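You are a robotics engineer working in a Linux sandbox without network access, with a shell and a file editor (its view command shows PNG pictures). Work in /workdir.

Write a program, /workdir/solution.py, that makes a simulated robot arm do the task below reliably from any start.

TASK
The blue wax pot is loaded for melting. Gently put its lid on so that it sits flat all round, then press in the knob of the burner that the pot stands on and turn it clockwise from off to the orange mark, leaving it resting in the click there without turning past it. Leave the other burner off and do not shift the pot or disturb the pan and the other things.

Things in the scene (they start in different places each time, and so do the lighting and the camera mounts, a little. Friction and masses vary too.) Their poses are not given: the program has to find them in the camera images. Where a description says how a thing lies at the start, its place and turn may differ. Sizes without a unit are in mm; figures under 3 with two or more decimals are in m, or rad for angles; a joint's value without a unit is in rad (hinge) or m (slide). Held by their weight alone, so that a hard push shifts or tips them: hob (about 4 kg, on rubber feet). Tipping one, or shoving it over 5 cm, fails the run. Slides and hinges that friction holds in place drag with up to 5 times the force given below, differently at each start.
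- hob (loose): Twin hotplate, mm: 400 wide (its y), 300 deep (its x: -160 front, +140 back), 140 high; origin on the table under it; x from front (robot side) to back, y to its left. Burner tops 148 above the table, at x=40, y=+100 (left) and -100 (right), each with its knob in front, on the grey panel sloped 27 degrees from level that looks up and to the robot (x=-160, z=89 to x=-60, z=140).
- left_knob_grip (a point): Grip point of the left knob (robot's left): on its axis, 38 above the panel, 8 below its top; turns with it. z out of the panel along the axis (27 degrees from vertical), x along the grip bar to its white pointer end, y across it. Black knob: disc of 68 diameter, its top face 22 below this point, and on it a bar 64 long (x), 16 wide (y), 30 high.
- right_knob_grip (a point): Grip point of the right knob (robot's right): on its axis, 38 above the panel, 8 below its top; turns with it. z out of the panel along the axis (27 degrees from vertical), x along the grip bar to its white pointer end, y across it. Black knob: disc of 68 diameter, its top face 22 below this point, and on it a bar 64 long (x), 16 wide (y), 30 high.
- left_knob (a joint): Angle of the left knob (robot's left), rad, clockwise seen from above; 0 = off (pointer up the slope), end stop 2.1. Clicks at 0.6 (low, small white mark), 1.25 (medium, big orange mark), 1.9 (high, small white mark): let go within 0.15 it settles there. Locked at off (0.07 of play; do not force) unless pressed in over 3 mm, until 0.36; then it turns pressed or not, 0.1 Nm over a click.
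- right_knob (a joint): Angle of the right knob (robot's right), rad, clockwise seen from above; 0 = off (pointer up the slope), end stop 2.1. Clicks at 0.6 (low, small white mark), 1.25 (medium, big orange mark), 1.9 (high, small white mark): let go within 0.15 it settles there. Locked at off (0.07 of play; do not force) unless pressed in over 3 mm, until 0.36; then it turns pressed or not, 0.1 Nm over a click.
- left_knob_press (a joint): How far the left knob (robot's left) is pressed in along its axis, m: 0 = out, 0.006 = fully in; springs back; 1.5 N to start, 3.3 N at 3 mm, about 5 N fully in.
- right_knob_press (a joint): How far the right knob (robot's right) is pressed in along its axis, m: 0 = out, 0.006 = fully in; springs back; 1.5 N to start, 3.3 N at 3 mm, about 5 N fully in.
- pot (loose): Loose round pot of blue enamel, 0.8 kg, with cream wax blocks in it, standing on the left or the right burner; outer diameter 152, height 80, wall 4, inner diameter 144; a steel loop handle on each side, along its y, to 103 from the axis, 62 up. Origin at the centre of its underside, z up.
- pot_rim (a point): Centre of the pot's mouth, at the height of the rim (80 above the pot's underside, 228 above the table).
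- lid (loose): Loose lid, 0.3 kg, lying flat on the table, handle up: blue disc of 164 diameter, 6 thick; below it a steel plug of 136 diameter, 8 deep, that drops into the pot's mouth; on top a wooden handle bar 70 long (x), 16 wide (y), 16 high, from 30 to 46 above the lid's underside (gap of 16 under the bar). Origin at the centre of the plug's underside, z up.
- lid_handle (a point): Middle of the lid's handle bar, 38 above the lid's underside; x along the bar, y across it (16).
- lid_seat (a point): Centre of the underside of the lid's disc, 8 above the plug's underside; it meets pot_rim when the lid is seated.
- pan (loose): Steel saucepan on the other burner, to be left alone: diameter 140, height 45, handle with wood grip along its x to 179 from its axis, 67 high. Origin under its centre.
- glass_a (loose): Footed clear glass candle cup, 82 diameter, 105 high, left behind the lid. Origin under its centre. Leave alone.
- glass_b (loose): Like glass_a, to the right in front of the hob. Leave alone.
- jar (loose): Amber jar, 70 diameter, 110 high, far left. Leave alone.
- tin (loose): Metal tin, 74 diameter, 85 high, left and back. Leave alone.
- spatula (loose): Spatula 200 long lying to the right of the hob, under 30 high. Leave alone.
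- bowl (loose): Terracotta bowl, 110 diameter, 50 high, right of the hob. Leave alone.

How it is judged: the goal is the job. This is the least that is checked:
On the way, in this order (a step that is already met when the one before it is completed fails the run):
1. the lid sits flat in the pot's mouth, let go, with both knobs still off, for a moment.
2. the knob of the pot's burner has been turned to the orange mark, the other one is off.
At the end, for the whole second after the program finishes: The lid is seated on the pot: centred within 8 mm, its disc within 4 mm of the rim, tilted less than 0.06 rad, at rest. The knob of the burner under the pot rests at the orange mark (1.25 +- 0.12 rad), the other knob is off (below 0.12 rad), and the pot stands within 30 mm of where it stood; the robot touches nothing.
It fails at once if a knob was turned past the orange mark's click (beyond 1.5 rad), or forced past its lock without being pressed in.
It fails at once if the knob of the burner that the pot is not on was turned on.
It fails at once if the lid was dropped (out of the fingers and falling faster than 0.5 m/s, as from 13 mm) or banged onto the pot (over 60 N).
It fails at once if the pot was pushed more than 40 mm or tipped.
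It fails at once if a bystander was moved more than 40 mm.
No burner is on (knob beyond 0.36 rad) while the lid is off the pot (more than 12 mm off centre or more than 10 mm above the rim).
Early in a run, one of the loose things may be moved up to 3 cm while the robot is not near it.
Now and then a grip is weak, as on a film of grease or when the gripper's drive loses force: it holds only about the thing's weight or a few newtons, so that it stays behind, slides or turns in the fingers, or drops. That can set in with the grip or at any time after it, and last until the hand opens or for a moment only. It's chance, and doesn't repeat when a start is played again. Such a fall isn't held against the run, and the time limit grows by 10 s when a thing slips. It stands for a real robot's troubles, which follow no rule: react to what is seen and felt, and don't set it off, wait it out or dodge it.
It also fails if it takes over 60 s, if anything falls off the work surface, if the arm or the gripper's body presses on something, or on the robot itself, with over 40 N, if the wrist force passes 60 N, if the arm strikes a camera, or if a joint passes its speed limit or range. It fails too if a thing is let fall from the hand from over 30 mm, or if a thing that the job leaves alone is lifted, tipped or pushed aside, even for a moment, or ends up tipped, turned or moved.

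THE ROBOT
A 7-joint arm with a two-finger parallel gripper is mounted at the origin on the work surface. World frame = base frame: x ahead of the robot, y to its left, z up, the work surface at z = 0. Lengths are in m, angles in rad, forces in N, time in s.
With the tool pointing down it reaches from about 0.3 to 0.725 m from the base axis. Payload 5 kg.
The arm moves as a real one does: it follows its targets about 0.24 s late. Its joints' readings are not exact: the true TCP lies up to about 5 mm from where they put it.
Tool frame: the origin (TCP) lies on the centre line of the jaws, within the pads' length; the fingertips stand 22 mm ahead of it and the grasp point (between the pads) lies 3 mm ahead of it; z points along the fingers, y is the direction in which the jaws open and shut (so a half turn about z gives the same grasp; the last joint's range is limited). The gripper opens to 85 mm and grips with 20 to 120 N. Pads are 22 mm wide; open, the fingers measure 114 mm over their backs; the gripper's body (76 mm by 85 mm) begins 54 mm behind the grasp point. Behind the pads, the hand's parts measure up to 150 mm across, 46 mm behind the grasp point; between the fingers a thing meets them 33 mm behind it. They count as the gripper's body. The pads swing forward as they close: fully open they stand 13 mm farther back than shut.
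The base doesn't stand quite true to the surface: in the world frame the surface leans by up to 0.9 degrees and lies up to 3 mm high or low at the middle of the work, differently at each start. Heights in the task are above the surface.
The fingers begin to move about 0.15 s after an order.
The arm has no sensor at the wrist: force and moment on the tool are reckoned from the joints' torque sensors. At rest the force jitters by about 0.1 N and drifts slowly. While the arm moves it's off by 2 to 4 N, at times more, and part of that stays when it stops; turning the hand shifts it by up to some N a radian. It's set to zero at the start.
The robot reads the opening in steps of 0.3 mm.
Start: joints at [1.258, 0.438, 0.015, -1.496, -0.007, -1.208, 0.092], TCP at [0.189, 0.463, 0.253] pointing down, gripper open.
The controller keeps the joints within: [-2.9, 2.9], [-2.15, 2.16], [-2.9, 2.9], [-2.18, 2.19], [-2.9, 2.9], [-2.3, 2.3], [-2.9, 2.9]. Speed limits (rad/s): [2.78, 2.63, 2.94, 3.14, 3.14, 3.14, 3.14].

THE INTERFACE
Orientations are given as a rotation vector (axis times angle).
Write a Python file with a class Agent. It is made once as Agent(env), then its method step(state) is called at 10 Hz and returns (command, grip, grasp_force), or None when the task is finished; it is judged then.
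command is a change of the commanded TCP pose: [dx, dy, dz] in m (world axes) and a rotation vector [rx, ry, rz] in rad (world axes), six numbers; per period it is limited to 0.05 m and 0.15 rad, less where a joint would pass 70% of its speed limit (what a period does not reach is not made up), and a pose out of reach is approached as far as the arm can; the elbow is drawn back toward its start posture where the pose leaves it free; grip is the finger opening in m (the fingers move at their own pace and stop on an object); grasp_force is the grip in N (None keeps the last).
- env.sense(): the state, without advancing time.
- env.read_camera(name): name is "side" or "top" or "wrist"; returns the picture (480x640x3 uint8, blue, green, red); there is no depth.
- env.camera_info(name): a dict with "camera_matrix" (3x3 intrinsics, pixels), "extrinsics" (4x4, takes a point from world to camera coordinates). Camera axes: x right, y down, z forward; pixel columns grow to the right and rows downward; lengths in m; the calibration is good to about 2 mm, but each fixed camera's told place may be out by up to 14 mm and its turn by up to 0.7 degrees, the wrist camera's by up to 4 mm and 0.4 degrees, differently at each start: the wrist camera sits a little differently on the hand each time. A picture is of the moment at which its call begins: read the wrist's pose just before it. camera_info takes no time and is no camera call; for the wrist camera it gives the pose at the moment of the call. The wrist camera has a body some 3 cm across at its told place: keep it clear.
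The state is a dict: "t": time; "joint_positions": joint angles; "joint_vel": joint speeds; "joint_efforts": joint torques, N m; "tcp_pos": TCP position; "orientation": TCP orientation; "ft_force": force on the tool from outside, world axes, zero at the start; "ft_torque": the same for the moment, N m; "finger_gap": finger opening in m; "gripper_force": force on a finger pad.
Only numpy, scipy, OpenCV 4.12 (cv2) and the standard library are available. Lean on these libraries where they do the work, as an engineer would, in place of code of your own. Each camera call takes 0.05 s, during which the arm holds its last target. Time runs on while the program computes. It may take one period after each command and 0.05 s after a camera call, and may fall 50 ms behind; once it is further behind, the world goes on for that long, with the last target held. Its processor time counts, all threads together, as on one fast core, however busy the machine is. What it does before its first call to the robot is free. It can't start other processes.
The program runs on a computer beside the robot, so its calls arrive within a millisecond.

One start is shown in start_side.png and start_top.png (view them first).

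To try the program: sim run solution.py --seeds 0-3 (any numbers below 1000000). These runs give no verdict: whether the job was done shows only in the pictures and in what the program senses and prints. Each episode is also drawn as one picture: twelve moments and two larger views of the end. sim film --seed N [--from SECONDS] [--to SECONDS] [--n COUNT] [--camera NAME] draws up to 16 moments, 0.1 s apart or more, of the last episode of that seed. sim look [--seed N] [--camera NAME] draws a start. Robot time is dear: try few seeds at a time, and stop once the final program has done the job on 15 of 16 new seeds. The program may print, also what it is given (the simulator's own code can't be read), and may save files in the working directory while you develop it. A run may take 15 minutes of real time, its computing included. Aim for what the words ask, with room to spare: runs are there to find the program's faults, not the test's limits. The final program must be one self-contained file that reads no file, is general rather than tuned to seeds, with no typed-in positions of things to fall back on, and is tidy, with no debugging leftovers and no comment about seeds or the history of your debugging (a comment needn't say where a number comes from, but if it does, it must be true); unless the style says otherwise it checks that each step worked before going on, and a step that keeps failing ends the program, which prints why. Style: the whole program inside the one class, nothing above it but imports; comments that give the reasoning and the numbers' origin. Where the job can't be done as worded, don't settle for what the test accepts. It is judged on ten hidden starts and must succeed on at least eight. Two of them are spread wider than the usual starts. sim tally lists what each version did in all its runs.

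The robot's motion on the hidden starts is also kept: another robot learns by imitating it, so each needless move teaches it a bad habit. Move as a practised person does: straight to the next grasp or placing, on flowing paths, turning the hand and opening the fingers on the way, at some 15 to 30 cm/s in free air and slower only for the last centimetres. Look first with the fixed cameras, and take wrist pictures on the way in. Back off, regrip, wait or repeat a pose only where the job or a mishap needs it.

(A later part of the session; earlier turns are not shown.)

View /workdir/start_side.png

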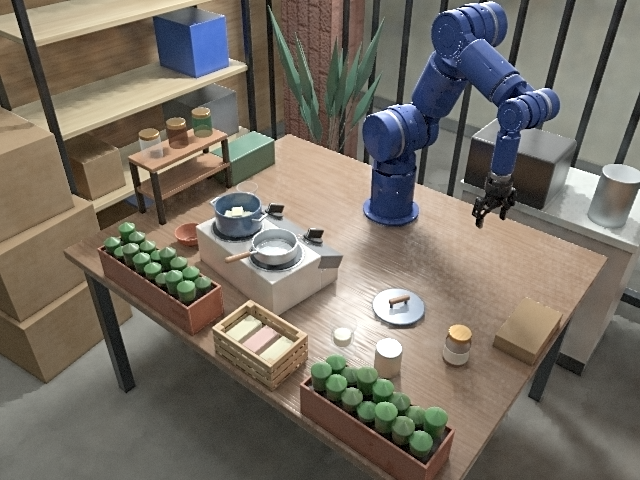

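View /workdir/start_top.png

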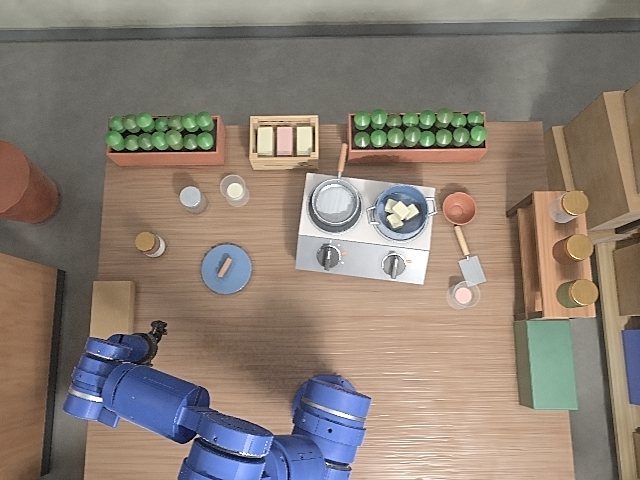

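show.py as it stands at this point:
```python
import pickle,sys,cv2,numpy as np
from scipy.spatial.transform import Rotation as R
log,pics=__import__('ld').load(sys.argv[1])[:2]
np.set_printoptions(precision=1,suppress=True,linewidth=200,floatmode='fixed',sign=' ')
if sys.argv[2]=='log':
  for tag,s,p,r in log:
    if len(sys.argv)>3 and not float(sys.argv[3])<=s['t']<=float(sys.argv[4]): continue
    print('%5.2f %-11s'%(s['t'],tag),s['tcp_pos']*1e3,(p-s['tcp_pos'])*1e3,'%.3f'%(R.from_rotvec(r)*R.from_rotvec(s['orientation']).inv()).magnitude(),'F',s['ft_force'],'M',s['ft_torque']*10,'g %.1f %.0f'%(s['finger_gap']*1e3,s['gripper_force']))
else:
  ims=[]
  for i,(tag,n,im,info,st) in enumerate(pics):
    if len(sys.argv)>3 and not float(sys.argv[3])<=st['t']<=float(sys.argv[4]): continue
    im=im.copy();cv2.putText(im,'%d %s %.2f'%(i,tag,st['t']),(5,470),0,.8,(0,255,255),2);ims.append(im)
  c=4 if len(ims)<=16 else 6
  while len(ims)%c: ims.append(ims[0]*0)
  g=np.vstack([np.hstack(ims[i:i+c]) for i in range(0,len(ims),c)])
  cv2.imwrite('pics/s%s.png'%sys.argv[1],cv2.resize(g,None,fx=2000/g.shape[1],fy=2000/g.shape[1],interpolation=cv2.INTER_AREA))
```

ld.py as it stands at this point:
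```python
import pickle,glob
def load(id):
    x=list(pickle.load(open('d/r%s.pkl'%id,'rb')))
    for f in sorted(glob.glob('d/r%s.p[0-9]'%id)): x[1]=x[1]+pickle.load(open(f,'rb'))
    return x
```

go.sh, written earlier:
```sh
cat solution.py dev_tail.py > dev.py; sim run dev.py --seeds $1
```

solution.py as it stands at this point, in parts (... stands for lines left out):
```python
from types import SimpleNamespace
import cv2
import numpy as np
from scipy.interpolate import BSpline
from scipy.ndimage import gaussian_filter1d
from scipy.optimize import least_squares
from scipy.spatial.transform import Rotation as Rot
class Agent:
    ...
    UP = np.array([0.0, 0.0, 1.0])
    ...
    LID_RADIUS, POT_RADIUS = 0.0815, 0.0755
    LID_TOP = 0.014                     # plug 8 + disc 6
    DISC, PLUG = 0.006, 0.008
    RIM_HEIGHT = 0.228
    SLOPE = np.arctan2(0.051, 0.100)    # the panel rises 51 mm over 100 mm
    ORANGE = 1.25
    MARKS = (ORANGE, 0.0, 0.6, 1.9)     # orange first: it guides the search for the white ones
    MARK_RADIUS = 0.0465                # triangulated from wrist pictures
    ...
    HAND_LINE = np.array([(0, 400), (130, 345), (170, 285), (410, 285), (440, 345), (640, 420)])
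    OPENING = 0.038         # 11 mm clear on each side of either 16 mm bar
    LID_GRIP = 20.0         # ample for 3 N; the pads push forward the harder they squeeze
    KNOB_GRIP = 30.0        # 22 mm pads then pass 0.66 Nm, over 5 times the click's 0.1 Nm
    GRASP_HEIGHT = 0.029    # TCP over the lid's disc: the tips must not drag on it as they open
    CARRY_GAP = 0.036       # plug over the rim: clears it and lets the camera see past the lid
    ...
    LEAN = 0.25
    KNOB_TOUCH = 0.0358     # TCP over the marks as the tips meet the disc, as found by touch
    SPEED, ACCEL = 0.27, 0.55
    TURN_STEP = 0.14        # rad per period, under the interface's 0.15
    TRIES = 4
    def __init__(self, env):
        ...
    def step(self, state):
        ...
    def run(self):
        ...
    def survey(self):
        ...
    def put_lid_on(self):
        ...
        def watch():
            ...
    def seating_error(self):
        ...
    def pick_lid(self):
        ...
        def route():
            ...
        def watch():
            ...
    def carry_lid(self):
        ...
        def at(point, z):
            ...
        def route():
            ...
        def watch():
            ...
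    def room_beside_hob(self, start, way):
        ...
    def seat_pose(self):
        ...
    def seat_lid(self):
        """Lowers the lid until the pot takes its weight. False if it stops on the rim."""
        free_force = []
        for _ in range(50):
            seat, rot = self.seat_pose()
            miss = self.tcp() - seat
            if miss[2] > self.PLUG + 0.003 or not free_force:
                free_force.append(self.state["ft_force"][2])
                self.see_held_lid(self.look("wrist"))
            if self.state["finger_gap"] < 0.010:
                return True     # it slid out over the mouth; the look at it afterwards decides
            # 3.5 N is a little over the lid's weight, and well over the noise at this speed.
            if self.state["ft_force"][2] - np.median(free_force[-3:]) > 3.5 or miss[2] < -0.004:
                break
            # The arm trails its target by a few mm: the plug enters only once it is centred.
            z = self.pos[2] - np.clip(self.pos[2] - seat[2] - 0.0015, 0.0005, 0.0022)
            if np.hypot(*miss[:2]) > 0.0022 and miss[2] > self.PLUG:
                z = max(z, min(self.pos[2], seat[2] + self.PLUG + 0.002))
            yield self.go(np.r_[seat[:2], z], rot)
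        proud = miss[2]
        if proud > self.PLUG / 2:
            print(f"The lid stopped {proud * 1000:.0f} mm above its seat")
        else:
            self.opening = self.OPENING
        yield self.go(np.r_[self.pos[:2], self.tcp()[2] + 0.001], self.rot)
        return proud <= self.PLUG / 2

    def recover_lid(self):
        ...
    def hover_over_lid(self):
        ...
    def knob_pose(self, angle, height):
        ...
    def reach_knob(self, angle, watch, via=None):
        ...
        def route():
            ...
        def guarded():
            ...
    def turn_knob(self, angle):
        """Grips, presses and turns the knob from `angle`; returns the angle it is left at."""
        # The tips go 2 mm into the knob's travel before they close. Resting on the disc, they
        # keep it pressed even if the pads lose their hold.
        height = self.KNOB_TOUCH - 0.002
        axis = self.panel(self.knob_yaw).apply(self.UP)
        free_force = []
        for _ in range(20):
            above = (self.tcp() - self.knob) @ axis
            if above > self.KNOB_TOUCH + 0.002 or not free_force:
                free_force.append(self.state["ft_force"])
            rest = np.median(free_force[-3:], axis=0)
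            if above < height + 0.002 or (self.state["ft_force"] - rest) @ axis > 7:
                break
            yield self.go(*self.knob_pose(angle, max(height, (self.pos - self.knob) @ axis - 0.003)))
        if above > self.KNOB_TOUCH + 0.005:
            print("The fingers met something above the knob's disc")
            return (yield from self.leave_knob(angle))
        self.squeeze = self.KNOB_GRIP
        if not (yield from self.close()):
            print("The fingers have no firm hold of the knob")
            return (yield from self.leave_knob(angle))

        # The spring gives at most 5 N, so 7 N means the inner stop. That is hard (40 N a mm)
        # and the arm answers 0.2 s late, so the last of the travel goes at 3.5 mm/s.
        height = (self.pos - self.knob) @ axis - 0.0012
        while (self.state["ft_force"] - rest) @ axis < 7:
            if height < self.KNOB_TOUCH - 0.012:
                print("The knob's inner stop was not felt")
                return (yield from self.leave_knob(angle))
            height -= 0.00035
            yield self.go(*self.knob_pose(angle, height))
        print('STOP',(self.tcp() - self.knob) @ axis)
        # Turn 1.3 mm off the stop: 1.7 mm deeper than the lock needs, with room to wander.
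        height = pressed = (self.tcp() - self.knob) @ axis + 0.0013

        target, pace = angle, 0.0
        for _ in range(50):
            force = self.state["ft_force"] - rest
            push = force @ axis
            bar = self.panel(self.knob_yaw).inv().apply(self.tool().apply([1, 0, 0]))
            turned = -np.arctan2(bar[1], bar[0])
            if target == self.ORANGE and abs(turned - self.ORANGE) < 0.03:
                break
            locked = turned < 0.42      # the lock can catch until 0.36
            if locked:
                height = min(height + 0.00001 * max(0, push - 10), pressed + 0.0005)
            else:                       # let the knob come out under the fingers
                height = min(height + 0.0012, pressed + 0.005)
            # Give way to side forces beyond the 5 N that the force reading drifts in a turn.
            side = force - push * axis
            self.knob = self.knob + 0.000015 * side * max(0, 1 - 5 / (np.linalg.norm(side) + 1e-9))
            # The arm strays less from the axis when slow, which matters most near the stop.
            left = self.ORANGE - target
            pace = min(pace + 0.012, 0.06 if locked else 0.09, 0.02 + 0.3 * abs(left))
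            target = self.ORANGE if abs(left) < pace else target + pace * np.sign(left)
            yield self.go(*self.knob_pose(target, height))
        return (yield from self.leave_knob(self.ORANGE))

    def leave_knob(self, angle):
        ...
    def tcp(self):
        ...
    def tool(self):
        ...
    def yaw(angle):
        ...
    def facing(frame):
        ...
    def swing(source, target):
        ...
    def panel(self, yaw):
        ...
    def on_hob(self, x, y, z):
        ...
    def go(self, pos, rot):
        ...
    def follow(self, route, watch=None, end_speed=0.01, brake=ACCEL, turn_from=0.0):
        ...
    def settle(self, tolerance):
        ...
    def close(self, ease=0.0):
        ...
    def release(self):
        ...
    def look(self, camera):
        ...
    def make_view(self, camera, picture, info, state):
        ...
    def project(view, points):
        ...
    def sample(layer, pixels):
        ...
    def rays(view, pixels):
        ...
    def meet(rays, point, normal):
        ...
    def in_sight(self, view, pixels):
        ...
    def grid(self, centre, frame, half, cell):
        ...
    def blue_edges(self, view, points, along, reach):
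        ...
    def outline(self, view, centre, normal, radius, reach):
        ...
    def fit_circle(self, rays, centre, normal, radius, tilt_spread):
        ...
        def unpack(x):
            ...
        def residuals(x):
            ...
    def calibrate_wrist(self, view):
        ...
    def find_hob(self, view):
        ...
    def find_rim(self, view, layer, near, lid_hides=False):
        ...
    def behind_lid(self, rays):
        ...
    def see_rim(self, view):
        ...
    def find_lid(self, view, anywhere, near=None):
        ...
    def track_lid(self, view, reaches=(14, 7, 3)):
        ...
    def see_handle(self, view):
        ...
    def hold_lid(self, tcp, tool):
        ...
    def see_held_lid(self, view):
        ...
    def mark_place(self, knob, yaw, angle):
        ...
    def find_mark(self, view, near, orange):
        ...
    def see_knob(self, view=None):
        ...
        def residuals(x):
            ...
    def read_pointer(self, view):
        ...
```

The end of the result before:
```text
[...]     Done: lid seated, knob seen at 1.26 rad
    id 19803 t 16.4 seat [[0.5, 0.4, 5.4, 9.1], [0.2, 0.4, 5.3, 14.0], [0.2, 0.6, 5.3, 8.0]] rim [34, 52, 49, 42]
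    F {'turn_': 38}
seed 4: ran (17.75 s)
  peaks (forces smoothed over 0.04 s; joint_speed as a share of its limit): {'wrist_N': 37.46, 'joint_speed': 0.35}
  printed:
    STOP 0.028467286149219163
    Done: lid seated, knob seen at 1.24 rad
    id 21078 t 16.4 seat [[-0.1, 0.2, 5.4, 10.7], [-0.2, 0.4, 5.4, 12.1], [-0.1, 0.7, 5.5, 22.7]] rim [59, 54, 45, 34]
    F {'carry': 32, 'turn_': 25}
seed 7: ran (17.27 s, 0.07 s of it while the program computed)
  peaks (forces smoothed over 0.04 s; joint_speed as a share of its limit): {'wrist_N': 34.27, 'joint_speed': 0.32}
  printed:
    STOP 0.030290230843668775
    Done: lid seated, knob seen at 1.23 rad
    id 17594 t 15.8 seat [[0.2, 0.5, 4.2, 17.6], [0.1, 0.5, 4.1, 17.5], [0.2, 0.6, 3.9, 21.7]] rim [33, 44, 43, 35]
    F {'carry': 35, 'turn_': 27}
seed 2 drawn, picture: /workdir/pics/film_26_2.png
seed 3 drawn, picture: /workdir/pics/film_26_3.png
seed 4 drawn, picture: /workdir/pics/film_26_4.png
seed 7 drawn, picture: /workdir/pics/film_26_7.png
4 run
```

```bash
cd /workdir; python3 show.py 20694 log 6 8.2; python3 show.py 17594 log 2.3 3.8; python3 show.py 19803 log 10.3 16.4; python3 - <<'E'
import ld,numpy as np
from scipy.spatial.transform import Rotation as R
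for id in('20694','19803','21078','17594'):
    log,_,est=ld.load(id);o=[]
    for (w,s,p,r),e in zip(log,est):
        if w=='turn_':
            K=R.from_euler('z',e['knob_yaw'])*R.from_euler('y',-.4716);b=K.inv().apply(R.from_rotvec(s['orientation']).apply([1,0,0]))
            o.append('%.2f:%.1f/%.0f'%(-np.arctan2(b[1],b[0]),K.inv().apply(s['tcp_pos']-e['knob'])[2]*1e3,K.inv().apply(s['ft_force'])[2]))
    print(id,*o[5:])
E
sim tally | tail -2
```

View /workdir/pics/film_26_3.png

```text
 6.05 carry       [ 606.2    8.1  306.2] [ 15.4 -34.8 -21.7] 0.010 F [-2.4  0.2 -1.5] M [-0.9 -0.4 -1.6] g 15.6 21
 6.20 carry       [612.7  -7.7 299.0] [ 10.2 -20.9 -22.7] 0.009 F [-0.4 -0.3 -1.6] M [-0.7 -0.1 -0.5] g 15.6 21
 6.35 carry       [616.0 -19.2 289.9] [  6.5  -9.4 -15.1] 0.012 F [-0.5 -2.4 -2.6] M [ 0.5  1.5  0.8] g 15.6 21
 6.50 seat_       [620.6 -25.5 282.4] [ 1.9 -3.1 -9.8] 0.009 F [-2.2 -2.4 -3.3] M [ 0.7 -0.5 -1.1] g 15.6 21
 6.65 seat_       [624.3 -26.8 278.9] [-1.5 -2.0 -8.5] 0.006 F [-1.8 -1.6 -2.1] M [ 0.6 -1.0 -1.3] g 15.6 21
 6.80 seat_       [622.5 -27.4 273.2] [ 0.4 -1.4 -5.0] 0.005 F [-0.1 -2.1 -3.1] M [ 1.3  0.4  0.4] g 15.6 21
 6.95 seat_       [622.9 -27.8 271.7] [ 0.0 -1.0 -5.7] 0.006 F [-0.4 -1.5 -2.4] M [ 0.6 -0.0 -0.1] g 15.6 21
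 7.10 seat_       [623.3 -28.3 270.6] [-0.4 -0.5 -6.8] 0.005 F [-1.1 -1.8 -2.1] M [ 0.5 -0.1 -0.3] g 15.6 21
 7.20 seat_       [623.3 -28.6 269.5] [-0.4 -0.2 -7.9] 0.004 F [-1.4 -1.5 -1.6] M [ 0.0 -0.3 -0.8] g 15.6 21
 7.30 seat_       [623.3 -28.6 267.8] [-0.4 -0.2 -6.7] 0.003 F [-1.5 -1.6 -1.5] M [ 0.0 -0.4 -0.9] g 15.6 21
 7.40 seat_       [623.1 -28.5 265.7] [-0.2 -0.3 -5.0] 0.003 F [-1.5 -0.8 -1.7] M [-0.3 -0.3 -1.0] g 15.6 21
 7.50 seat_       [623.0 -28.4 263.8] [-0.1 -0.3 -3.7] 0.002 F [-1.8 -0.9 -2.0] M [-0.0 -0.4 -1.2] g 15.6 21
 7.60 seat_       [623.0 -28.5 262.4] [-0.1 -0.3 -2.8] 0.001 F [-1.9 -1.0 -1.6] M [-0.1 -0.4 -1.1] g 15.6 21
 7.70 seat_       [623.0 -28.5 261.3] [-0.2 -0.3 -2.1] 0.001 F [-1.8 -1.2 -2.2] M [ 0.5 -0.5 -1.0] g 15.6 21
 7.80 seat_       [623.0 -28.5 260.2] [-0.1 -0.3 -1.6] 0.000 F [-1.9 -1.0 -2.4] M [ 0.5 -0.6 -1.2] g 15.6 21
 7.90 seat_       [623.0 -28.6 259.2] [-0.1 -0.2 -1.1] 0.001 F [-1.9 -2.0  1.0] M [ 1.3 -0.6 -1.2] g 15.6 21
 8.00 seat_       [623.1 -28.7 258.7] [-0.2 -0.1  1.0] 0.001 F [-4.7  0.6 22.6] M [ 8.0  4.8 -0.9] g 15.6 24
 8.10 relea       [623.3 -28.7 258.6] [-0.4 -0.1  1.2] 0.001 F [-9.9  2.7 37.1] M [10.3 13.7 -1.0] g 15.6 26
 2.30 pick_/settl [ 492.1  421.8   71.0] [ -2.3   0.1 -25.4] 0.007 F [ 0.3 -0.9 -0.7] M [-1.3 -0.5 -0.6] g 38.1 0
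 2.40 pick_/settl [ 491.5  421.8   58.0] [ -1.6   0.1 -12.4] 0.004 F [ 0.4 -0.1 -0.4] M [-0.0 -0.5 -0.2] g 38.1 0
 2.50 pick_/close [ 490.5  422.1   51.2] [-0.6 -0.2 -4.1] 0.001 F [ 0.4  0.3 -0.0] M [ 0.6 -0.4 -0.2] g 38.1 0
 2.60 pick_/close [ 490.5  422.5   49.2] [-0.7 -0.6 -0.6] 0.002 F [-0.4  0.5  0.2] M [ 0.8  0.5  0.4] g 38.1 0
 2.70 pick_/close [ 490.6  422.3   48.3] [-0.7 -0.4  1.8] 0.002 F [-0.1  0.9  0.5] M [ 1.3 -0.0  0.1] g 32.0 0
 2.80 pick_/close [ 490.2  422.0   47.5] [-0.3 -0.1  4.1] 0.001 F [ 0.2  1.3  0.5] M [ 1.9 -0.3  0.2] g 17.2 0
 2.90 carry       [ 490.5  422.1   47.4] [-0.6 -0.2 16.6] 0.001 F [-7.0 -1.6 35.2] M [-2.6 12.5  0.0] g 15.6 26
 3.05 carry       [ 490.8  422.3   47.5] [-0.9 -0.4 41.2] 0.001 F [ 1.9  1.2  3.7] M [ 1.9 -2.6  0.0] g 15.6 22
 3.20 carry       [ 489.1  421.7   52.5] [  0.8   0.2  69.3] 0.003 F [ 1.1  1.3 -5.0] M [ 0.5 -1.1 -0.5] g 15.6 21
 3.35 carry       [ 487.0  419.7   70.8] [  2.8   2.2  80.2] 0.033 F [ 0.7 -0.4 -5.3] M [-1.2 -0.7 -0.7] g 15.6 21
 3.50 carry       [ 489.3  421.6  100.7] [  0.6   0.2  75.7] 0.058 F [ 0.9 -1.7 -3.5] M [-2.4 -1.0 -0.7] g 15.6 21
 3.65 carry       [ 489.7  422.0  130.4] [ 1.4 -6.7 66.4] 0.065 F [-1.1 -0.5 -3.7] M [-1.3  1.5  0.8] g 15.6 21
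 3.80 carry       [ 489.9  421.9  157.7] [  4.5 -24.7  62.5] 0.073 F [-0.1 -2.8 -6.5] M [-5.7  1.0 -0.3] g 15.6 21
10.30 reach       [435.7 -80.3 281.6] [-37.1   8.1 -40.5] 0.060 F [-0.5 -3.5 -1.7] M [-1.4  2.3 -1.6] g 38.1 0
10.45 reach       [411.5 -76.4 269.0] [ -6.8   3.5 -54.4] 0.046 F [-2.7 -1.7 -2.0] M [-0.4  3.8 -1.1] g 38.1 0
10.60 reach       [401.9 -73.3 254.1] [ 11.0  -0.6 -75.9] 0.026 F [-1.8 -1.0 -1.6] M [-0.2  3.2 -0.7] g 38.1 0
10.75 reach       [403.8 -72.6 237.1] [ 14.6  -1.9 -83.0] 0.002 F [-0.4 -2.6 -1.5] M [-0.8  2.8 -1.3] g 38.1 0
10.90 reach       [409.8 -71.7 208.5] [ 10.4  -3.1 -61.5] 0.010 F [-0.8 -1.7 -0.1] M [-0.6  2.0 -1.0] g 38.1 0
11.05 turn_       [414.1 -73.1 178.7] [  7.5  -1.8 -34.4] 0.005 F [-0.4 -2.3 -1.4] M [-0.9  2.4 -1.4] g 38.1 0
11.15 turn_       [415.7 -74.5 165.2] [  7.2  -0.6 -23.5] 0.002 F [ 0.4 -2.9 -1.6] M [-1.0  2.1 -1.4] g 38.1 0
11.25 turn_       [418.3 -75.0 157.0] [  4.6  -0.0 -15.4] 0.004 F [-0.7 -2.2 -1.7] M [-0.7  2.7 -1.3] g 38.1 0
11.35 turn_       [420.9 -75.1 151.3] [ 2.0  0.0 -9.6] 0.005 F [-0.6 -2.0 -2.4] M [-0.5  3.1 -1.1] g 38.1 0
11.45 turn_       [421.7 -74.9 146.6] [ 1.2 -0.2 -5.0] 0.003 F [-0.9 -1.7 -2.4] M [-0.5  3.3 -1.2] g 38.1 0
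11.55 turn_       [421.9 -74.6 143.9] [ 1.0 -0.5 -2.2] 0.001 F [-0.9 -2.2 -2.6] M [-0.6  3.3 -1.3] g 38.1 0
11.65 turn_/close [422.1 -74.2 142.7] [ 0.9 -0.8 -1.0] 0.001 F [-1.1 -2.2 -1.5] M [-1.0  2.7 -1.4] g 38.1 0
11.75 turn_/close [422.1 -73.9 142.0] [ 0.8 -1.1 -0.3] 0.002 F [-1.2 -2.9 -1.6] M [-1.5  2.8 -1.6] g 38.1 0
11.85 turn_/close [421.6 -73.8 141.4] [ 1.3 -1.2  0.3] 0.003 F [-1.3 -0.8 -1.5] M [ 2.0  3.3 -0.5] g 32.0 1
11.95 turn_/close [420.9 -74.5 141.2] [ 2.0 -0.6  0.5] 0.003 F [ -1.5 -11.4  -1.6] M [-17.6   4.5  -5.8] g 17.2 5
12.05 turn_       [420.9 -75.2 141.3] [ 2.8  0.1 -1.0] 0.003 F [-5.2 -1.9 -3.3] M [ 2.0 12.3 -0.5] g 15.6 34
12.15 turn_       [421.1 -75.0 141.3] [ 2.7 -0.1 -1.3] 0.002 F [-8.1 -7.2 -4.6] M [-8.3 18.8 -3.8] g 15.6 34
12.25 turn_       [421.1 -75.1 140.9] [ 2.8 -0.1 -1.3] 0.003 F [-5.7 -6.6 -3.2] M [-6.9 13.4 -3.1] g 15.6 34
12.35 turn_       [421.4 -75.1 140.4] [ 2.7 -0.1 -1.1] 0.003 F [-4.7 -7.0 -2.1] M [-8.2 10.6 -3.5] g 15.6 34
12.45 turn_       [421.7 -75.1 140.0] [ 2.6 -0.1 -0.9] 0.003 F [-5.9 -7.1 -1.9] M [-7.9 12.5 -3.5] g 15.6 34
12.55 turn_       [421.9 -75.1 139.5] [ 2.6 -0.1 -0.8] 0.003 F [-6.0 -6.6 -1.6] M [-7.2 12.0 -3.2] g 15.6 35
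12.65 turn_       [422.0 -75.2 139.2] [ 2.5 -0.1 -0.8] 0.003 F [-6.0 -6.6 -1.8] M [-7.2 12.4 -3.2] g 15.6 35
12.75 turn_       [422.2 -75.2 138.9] [ 2.5 -0.0 -0.8] 0.003 F [-6.3 -6.8 -1.4] M [-7.1 12.6 -3.3] g 15.6 35
12.85 turn_       [422.4 -75.2 138.6] [ 2.5 -0.1 -0.8] 0.003 F [-6.5 -6.5 -1.2] M [-7.0 12.6 -3.2] g 15.6 35
12.95 turn_       [422.5 -75.2 138.3] [ 2.5 -0.1 -0.8] 0.003 F [-6.5 -6.3 -1.2] M [-6.9 12.8 -3.2] g 15.6 35
13.05 turn_       [422.7 -75.2 138.0] [ 2.5 -0.1 -0.8] 0.003 F [-7.7 -6.0  1.3] M [-6.6 13.7 -3.2] g 15.6 35
13.15 turn_       [422.7 -75.3 137.7] [ 1.1  0.1  2.1] 0.012 F [-11.1  -4.6   9.4] M [-4.3 16.1 -2.6] g 15.6 36
13.25 turn_       [422.8 -75.3 137.6] [ 1.0  0.2  2.3] 0.035 F [-13.6  -3.9  14.6] M [-3.3 18.3 -2.4] g 15.6 37
13.35 turn_       [422.8 -75.3 137.8] [ 0.9  0.2  2.2] 0.067 F [-12.0  -4.8   9.1] M [-4.9 18.1 -2.5] g 15.6 34
13.45 turn_       [423.0 -75.1 137.9] [ 0.7 -0.2  2.1] 0.108 F [-13.6 -13.4   5.6] M [-22.3  22.8  -7.0] g 15.6 33
13.55 turn_       [423.1 -74.8 138.0] [ 0.4 -0.7  1.9] 0.150 F [-17.5 -20.6   3.2] M [-37.3  32.9 -10.9] g 15.6 33
13.65 turn_       [423.0 -74.8 138.0] [ 0.5 -0.9  1.9] 0.178 F [-11.7 -15.8   1.1] M [-27.9  23.5  -7.7] g 15.6 33
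13.75 turn_       [422.9 -75.1 138.0] [ 0.5 -0.6  1.8] 0.191 F [-8.6 -0.9 -0.1] M [  3.1  16.2   1.2] g 15.6 32
13.85 turn_       [422.8 -75.4 138.0] [ 0.6 -0.1  1.8] 0.197 F [-4.6 13.1  1.7] M [ 30.2   8.4   9.4] g 15.6 33
13.95 turn_       [422.9 -75.1 137.9] [ 0.6 -0.2  2.0] 0.201 F [-5.9 14.1  8.9] M [ 31.2   6.8  10.1] g 15.6 34
14.05 turn_       [423.0 -75.0 137.7] [ 0.4 -0.1  2.3] 0.203 F [-7.8 16.3 17.5] M [ 34.9   4.7  12.2] g 15.6 35
14.15 turn_       [423.1 -74.8 137.6] [ 0.4 -0.1  2.5] 0.204 F [-8.9 18.8 24.0] M [ 40.2   1.7  14.1] g 15.6 36
14.25 turn_       [423.2 -74.7 137.4] [ 0.3 -0.0  2.7] 0.205 F [-9.2 19.7 30.9] M [44.0 -1.6 15.0] g 15.6 37
14.35 turn_       [423.3 -74.5 137.4] [-0.2  0.1  3.8] 0.217 F [-8.8 19.3 32.4] M [45.7 -3.4 15.4] g 15.6 37
14.45 turn_       [423.3 -74.2 137.6] [-0.7  0.1  4.7] 0.240 F [-6.2 17.3 26.3] M [43.5 -5.7 13.9] g 15.6 36
14.55 turn_       [423.4 -74.0 138.0] [-1.3  0.1  5.4] 0.266 F [-4.3 16.2 16.5] M [39.8 -5.0 12.7] g 15.6 35
14.65 turn_       [423.6 -73.7 138.6] [-1.9  0.0  5.6] 0.284 F [-4.1 14.3 -1.4] M [ 31.8   4.3  12.3] g 15.6 32
14.75 turn_       [423.8 -73.5 139.7] [-2.2 -0.1  4.5] 0.296 F [-12.5   9.0  -5.9] M [ 20.5  23.3   9.8] g 15.6 32
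14.85 turn_       [423.6 -73.2 140.4] [-2.1 -0.3  3.7] 0.298 F [-10.3   8.0  -5.0] M [ 20.4  19.0   9.8] g 15.6 32
14.95 turn_       [423.5 -73.0 141.1] [-2.1 -0.4  3.0] 0.272 F [-9.5  7.2 -5.2] M [ 18.6  17.6   9.0] g 15.6 32
15.05 turn_       [423.4 -72.7 141.5] [-2.1 -0.7  2.5] 0.229 F [-7.7  3.0 -4.7] M [ 11.3  12.5   6.7] g 15.6 32
15.15 turn_       [423.5 -72.4 141.9] [-2.1 -0.9  2.2] 0.180 F [-4.0  0.4 -2.6] M [ 7.0  5.7  4.4] g 15.6 32
15.25 turn_       [423.5 -72.2 142.1] [-2.1 -1.1  1.9] 0.120 F [-2.4 -3.3 -0.6] M [-0.0  1.4  0.8] g 15.6 32
15.35 turn_       [423.5 -72.0 142.4] [-2.1 -1.3  1.7] 0.070 F [-0.2 -6.6 -0.1] M [-6.0 -3.5 -2.9] g 15.6 32
15.45 turn_       [423.1 -72.2 143.0] [-1.7 -1.2  1.1] 0.036 F [ 4.9 -1.5  0.3] M [  5.6 -12.6   0.5] g 15.6 32
15.55 turn_/leave/relea [422.7 -72.2 143.9] [-1.3 -1.2  0.2] 0.018 F [ 3.3  1.1 -2.0] M [ 9.7 -7.4  3.0] g 15.6 32
15.65 turn_/leave/relea [422.7 -72.1 144.1] [-1.3 -1.3 -0.1] 0.011 F [ 2.8 -0.9 -1.5] M [ 5.4 -5.9  1.5] g 15.6 32
15.75 turn_/leave [422.2 -72.2 143.9] [-3.0 -2.3  5.1] 0.007 F [-0.3 -3.5 -2.4] M [-2.6  4.4 -0.8] g 21.4 0
15.85 turn_/leave [421.2 -72.4 143.6] [-6.3 -4.2 15.3] 0.005 F [ 0.4 -3.6 -2.6] M [-2.9  3.2 -0.9] g 36.1 0
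15.95 turn_/leave [421.8 -72.9 145.4] [-13.3  -7.1  28.3] 0.002 F [ 0.3 -3.4 -2.4] M [-2.9  3.2 -0.9] g 38.1 0
16.05 turn_/leave [419.5 -75.7 150.0] [-16.4  -6.9  35.8] 0.008 F [ 0.7 -3.7 -4.0] M [-2.6  3.4 -1.0] g 38.1 0
16.15 turn_/leave [412.6 -78.1 158.1] [-12.4  -6.1  34.6] 0.010 F [-0.7 -4.0 -3.5] M [-3.0  4.2 -1.4] g 38.1 0
16.25 turn_/leave/settl [407.4 -80.4 170.1] [-7.2 -3.7 22.6] 0.008 F [-1.6 -3.0 -1.9] M [-2.5  4.4 -1.2] g 38.1 0
16.35             [405.4 -82.5 182.5] [-5.3 -1.6 10.2] 0.007 F [-0.9 -3.5 -2.0] M [-2.7  3.9 -1.3] g 38.1 0
20694 -0.00:35.9/-0 0.00:34.1/0 0.00:34.1/1 0.00:33.7/1 0.00:33.2/2 0.00:32.7/2 0.00:32.3/2 0.00:31.9/2 0.00:31.5/3 0.00:31.2/3 0.00:30.8/3 0.00:30.5/3 0.00:30.1/4 0.00:29.8/4 0.00:29.4/4 0.00:29.1/4 0.00:28.8/5 0.00:28.4/10 0.00:28.3/17 0.00:28.4/13 0.01:28.5/9 0.03:28.6/11 0.06:28.4/17 0.11:28.1/33 0.16:28.1/33 0.22:28.3/24 0.28:28.5/16 0.34:28.6/12 0.40:28.6/10 0.46:28.7/9 0.52:28.6/11 0.58:28.9/3 0.65:29.5/2 0.73:30.4/2 0.82:31.5/0 0.91:32.2/1 0.99:32.6/-1 1.07:32.8/-0 1.14:32.9/0 1.18:32.9/1 1.21:32.9/2
19803 -0.00:36.3/-2 0.00:34.4/-1 0.00:34.3/-1 0.00:33.9/-1 0.00:33.4/-0 0.00:32.8/1 0.00:32.4/1 0.00:32.0/1 0.00:31.6/1 0.00:31.3/2 0.00:30.9/2 0.00:30.6/4 0.00:30.4/13 0.00:30.2/19 0.00:30.3/13 0.01:30.4/10 0.03:30.4/10 0.06:30.5/6 0.11:30.6/4 0.16:30.6/4 0.22:30.4/11 0.28:30.2/20 0.34:30.1/26 0.40:29.9/33 0.46:29.9/34 0.52:30.1/27 0.58:30.3/17 0.65:30.8/1 0.73:31.7/1 0.82:32.5/1 0.90:33.1/-0 0.99:33.5/-1 1.07:33.8/-0 1.13:34.1/0 1.18:34.3/-0 1.21:35.0/-2
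21078 0.00:36.5/1 0.00:33.9/2 -0.00:33.8/2 -0.00:33.4/2 -0.00:32.7/2 -0.00:32.1/2 -0.00:31.6/3 -0.00:31.2/3 0.00:30.8/3 0.00:30.5/3 -0.00:30.1/4 -0.00:29.7/4 -0.00:29.4/4 -0.00:29.1/4 -0.00:28.8/5 -0.00:28.5/14 0.00:28.3/21 0.00:28.3/19 0.01:28.4/18 0.03:28.5/12 0.06:28.8/4 0.11:29.2/4 0.16:29.7/2 0.22:30.1/2 0.28:30.3/1 0.34:30.0/3 0.40:30.0/2 0.46:30.1/2 0.52:30.1/2 0.59:30.3/2 0.66:30.5/1 0.73:30.8/2 0.82:31.2/1 0.90:31.5/2 0.99:31.6/0 1.07:31.7/1 1.13:31.6/1 1.18:31.6/-0 1.21:31.6/1
17594 0.00:36.4/1 0.00:34.1/3 -0.00:34.0/3 -0.00:33.6/3 0.00:32.9/3 0.00:32.3/3 0.00:31.8/3 0.00:31.4/4 0.00:31.0/4 0.00:30.6/5 0.00:30.3/11 0.00:30.1/19 0.00:30.0/20 0.01:30.0/19 0.03:30.4/7 0.06:30.7/4 0.11:30.7/5 0.16:30.7/4 0.21:30.6/5 0.27:30.5/6 0.33:30.4/5 0.39:30.3/11 0.45:30.3/9 0.51:30.3/9 0.57:30.5/5 0.65:31.2/2 0.73:32.2/2 0.81:33.2/3 0.90:34.1/2 0.99:34.6/0 1.06:35.0/1 1.13:35.0/1 1.18:35.0/0 1.21:35.1/1
version 6, dev.py: 4 runs, on seeds 2-4,7; peak wrist force 42 N, highest fall 0 mm, largest shift of a thing to be left alone 0 mm
The program as it stands hasn't run.
```

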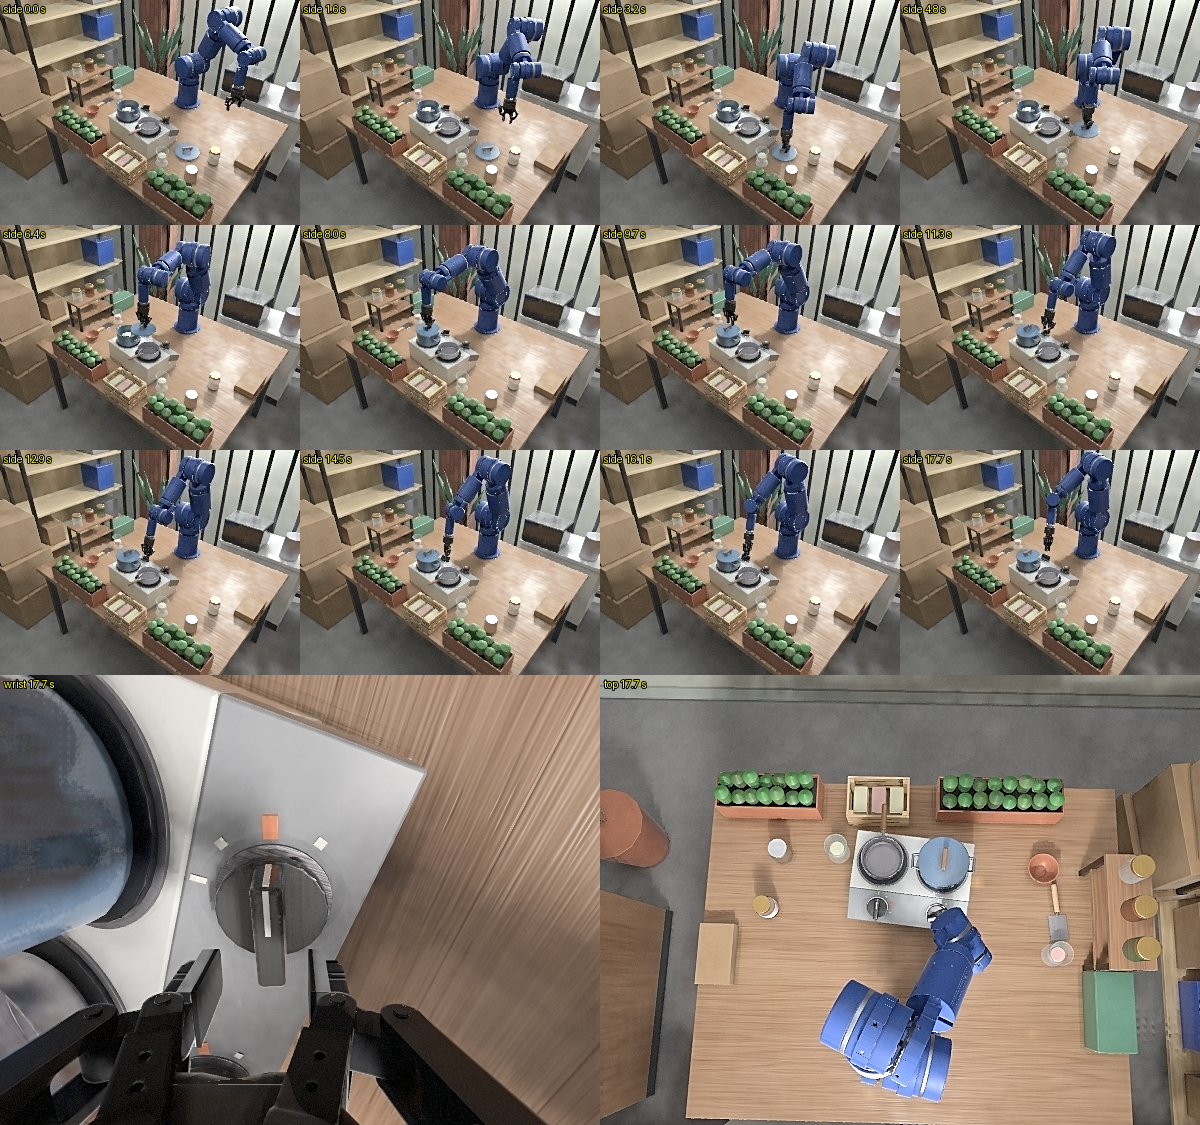

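```bash
cd /workdir; python3 - <<'E'
s=open('solution.py').read()
def rep(a,b):
    global s
    assert s.count(a)==1,a
    s=s.replace(a,b)
rep("""            # 3.5 N is a little over the lid's weight, and well over the noise at this speed.
            if self.state["ft_force"][2] - np.median(free_force[-3:]) > 3.5 or miss[2] < -0.004:
""","""            # The lid weighs 3 N and the force wavers by about 1 N at this speed. Where the seat
            # is expected, a first light touch is enough.
            touch = 2.0 if miss[2] < 0.002 else 4.0
            if self.state["ft_force"][2] - np.median(free_force[-3:]) > touch or miss[2] < -0.003:
""")
rep("seat[2] - 0.0015, 0.0005, 0.0022)","seat[2] - 0.0025, 0.0005, 0.0025)")
rep("""            locked = turned < 0.42      # the lock can catch until 0.36
""","""            locked = turned < 0.30      # the lock ends at 0.36; the arm trails by 0.2 rad here
""")
open('solution.py','w').write(s)
E
sh go.sh 20-27 | grep -v -E "drawn|peaks.*xx"
```

```text
seed 20: ran (17.85 s)
  peaks (forces smoothed over 0.04 s; joint_speed as a share of its limit): {'wrist_N': 26.59, 'joint_speed': 0.39}
  printed:
    STOP 0.028753530952602652
    Done: lid seated, knob seen at 1.25 rad
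    id 21444 t 16.5 seat [[0.3, 0.3, 5.9, 7.7], [0.1, 0.4, 5.8, 5.6], [0.4, 0.6, 5.6, 21.4]] rim [55, 55, 49, 39]
    F {'turn_': 29, 'turn_/leave/relea': 14}
seed 21: ran (17.75 s)
  peaks (forces smoothed over 0.04 s; joint_speed as a share of its limit): {'wrist_N': 22.26, 'joint_speed': 0.35}
  printed:
    STOP 0.028754915872943355
    Done: lid seated, knob seen at 1.23 rad
    id 25158 t 16.4 seat [[0.1, 0.2, 1.6, 25.9], [0.2, 0.2, 1.5, 29.3], [0.2, 0.3, 1.4, 35.8]] rim [34, 30, 28]
    F {'turn_': 24}
seed 22: stopped at 12.39 s: the force at the wrist passed 60 N (12.39 s)
  peaks (forces smoothed over 0.04 s; joint_speed as a share of its limit): {'wrist_N': 60.16, 'joint_speed': 0.37}
  printed:
    STOP 0.029954677280066254
seed 23: ran (16.92 s, 0.07 s of it while the program computed)
  peaks (forces smoothed over 0.04 s; joint_speed as a share of its limit): {'wrist_N': 53.04, 'joint_speed': 0.35}
  printed:
    STOP 0.02843094220151458
    Done: lid seated, knob seen at 1.25 rad
    id 20972 t 15.5 seat [[0.1, 0.2, 5.9, 7.4], [-0.0, 0.2, 5.8, 7.6], [-0.2, 0.1, 5.7, 8.8]] rim [38, 45, 45, 36]
    F {'turn_': 53}
seed 24: ran (19.2 s)
  peaks (forces smoothed over 0.04 s; joint_speed as a share of its limit): {'wrist_N': 33.01, 'joint_speed': 0.34}
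  printed:
    Looking for the lid again
    STOP 0.031201332851980013
    Done: lid seated, knob seen at 1.26 rad
    id 19952 t 17.9 seat [[0.0, 0.5, 5.9, 19.4], [-0.1, 0.6, 5.9, 21.2], [-0.2, 0.7, 5.8, 24.2]] rim [32, 47, 49, 37]
    F {'carry': 23, 'turn_': 28}
seed 25: ran (17.2 s, 0.1 s of it while the program computed)
  peaks (forces smoothed over 0.04 s; joint_speed as a share of its limit): {'wrist_N': 49.4, 'joint_speed': 0.37}
  printed:
    STOP 0.0291750569495442
    Done: lid seated, knob seen at 1.23 rad
    id 22199 t 15.8 seat [[0.3, 0.3, 6.0, 24.1], [0.1, 0.4, 6.0, 20.0], [0.0, 0.5, 5.9, 18.7]] rim [55, 58, 49, 38]
    F {'turn_': 48, 'turn_/close': 14}
seed 26: ran (28.45 s)
  peaks (forces smoothed over 0.04 s; joint_speed as a share of its limit): {'wrist_N': 43.43, 'joint_speed': 0.37}
  printed:
    Looking for the lid again
    The lid is not seen to sit flat on the pot
    Looking for the lid again
    STOP 0.028525111261671846
    Done: lid seated, knob seen at 1.25 rad
    id 23060 t 27.1 seat [[0.0, 0.4, 3.4, 11.6], [-1.9, -0.0, 3.6, 20.8], [-2.0, 0.4, 3.4, 8.7]] rim [29, 28, 27, 35]
    F {'carry': 39, 'seat_': 21, 'relea': 44, 'turn_': 40, 'turn_/leave/relea': 13}
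seed 27: ran (19.75 s)
  peaks (forces smoothed over 0.04 s; joint_speed as a share of its limit): {'wrist_N': 34.11, 'joint_speed': 0.34}
  printed:
    Looking for the lid again
    STOP 0.03074139977756098
    Done: lid seated, knob seen at 1.25 rad
    id 19492 t 18.4 seat [[0.2, 0.4, 4.2, 11.4], [0.2, 0.3, 4.1, 12.1], [-0.1, 0.3, 4.1, 12.5]] rim [45, 50, 47, 35]
    F {'turn_': 33, 'turn_/close': 25}
8 run
```

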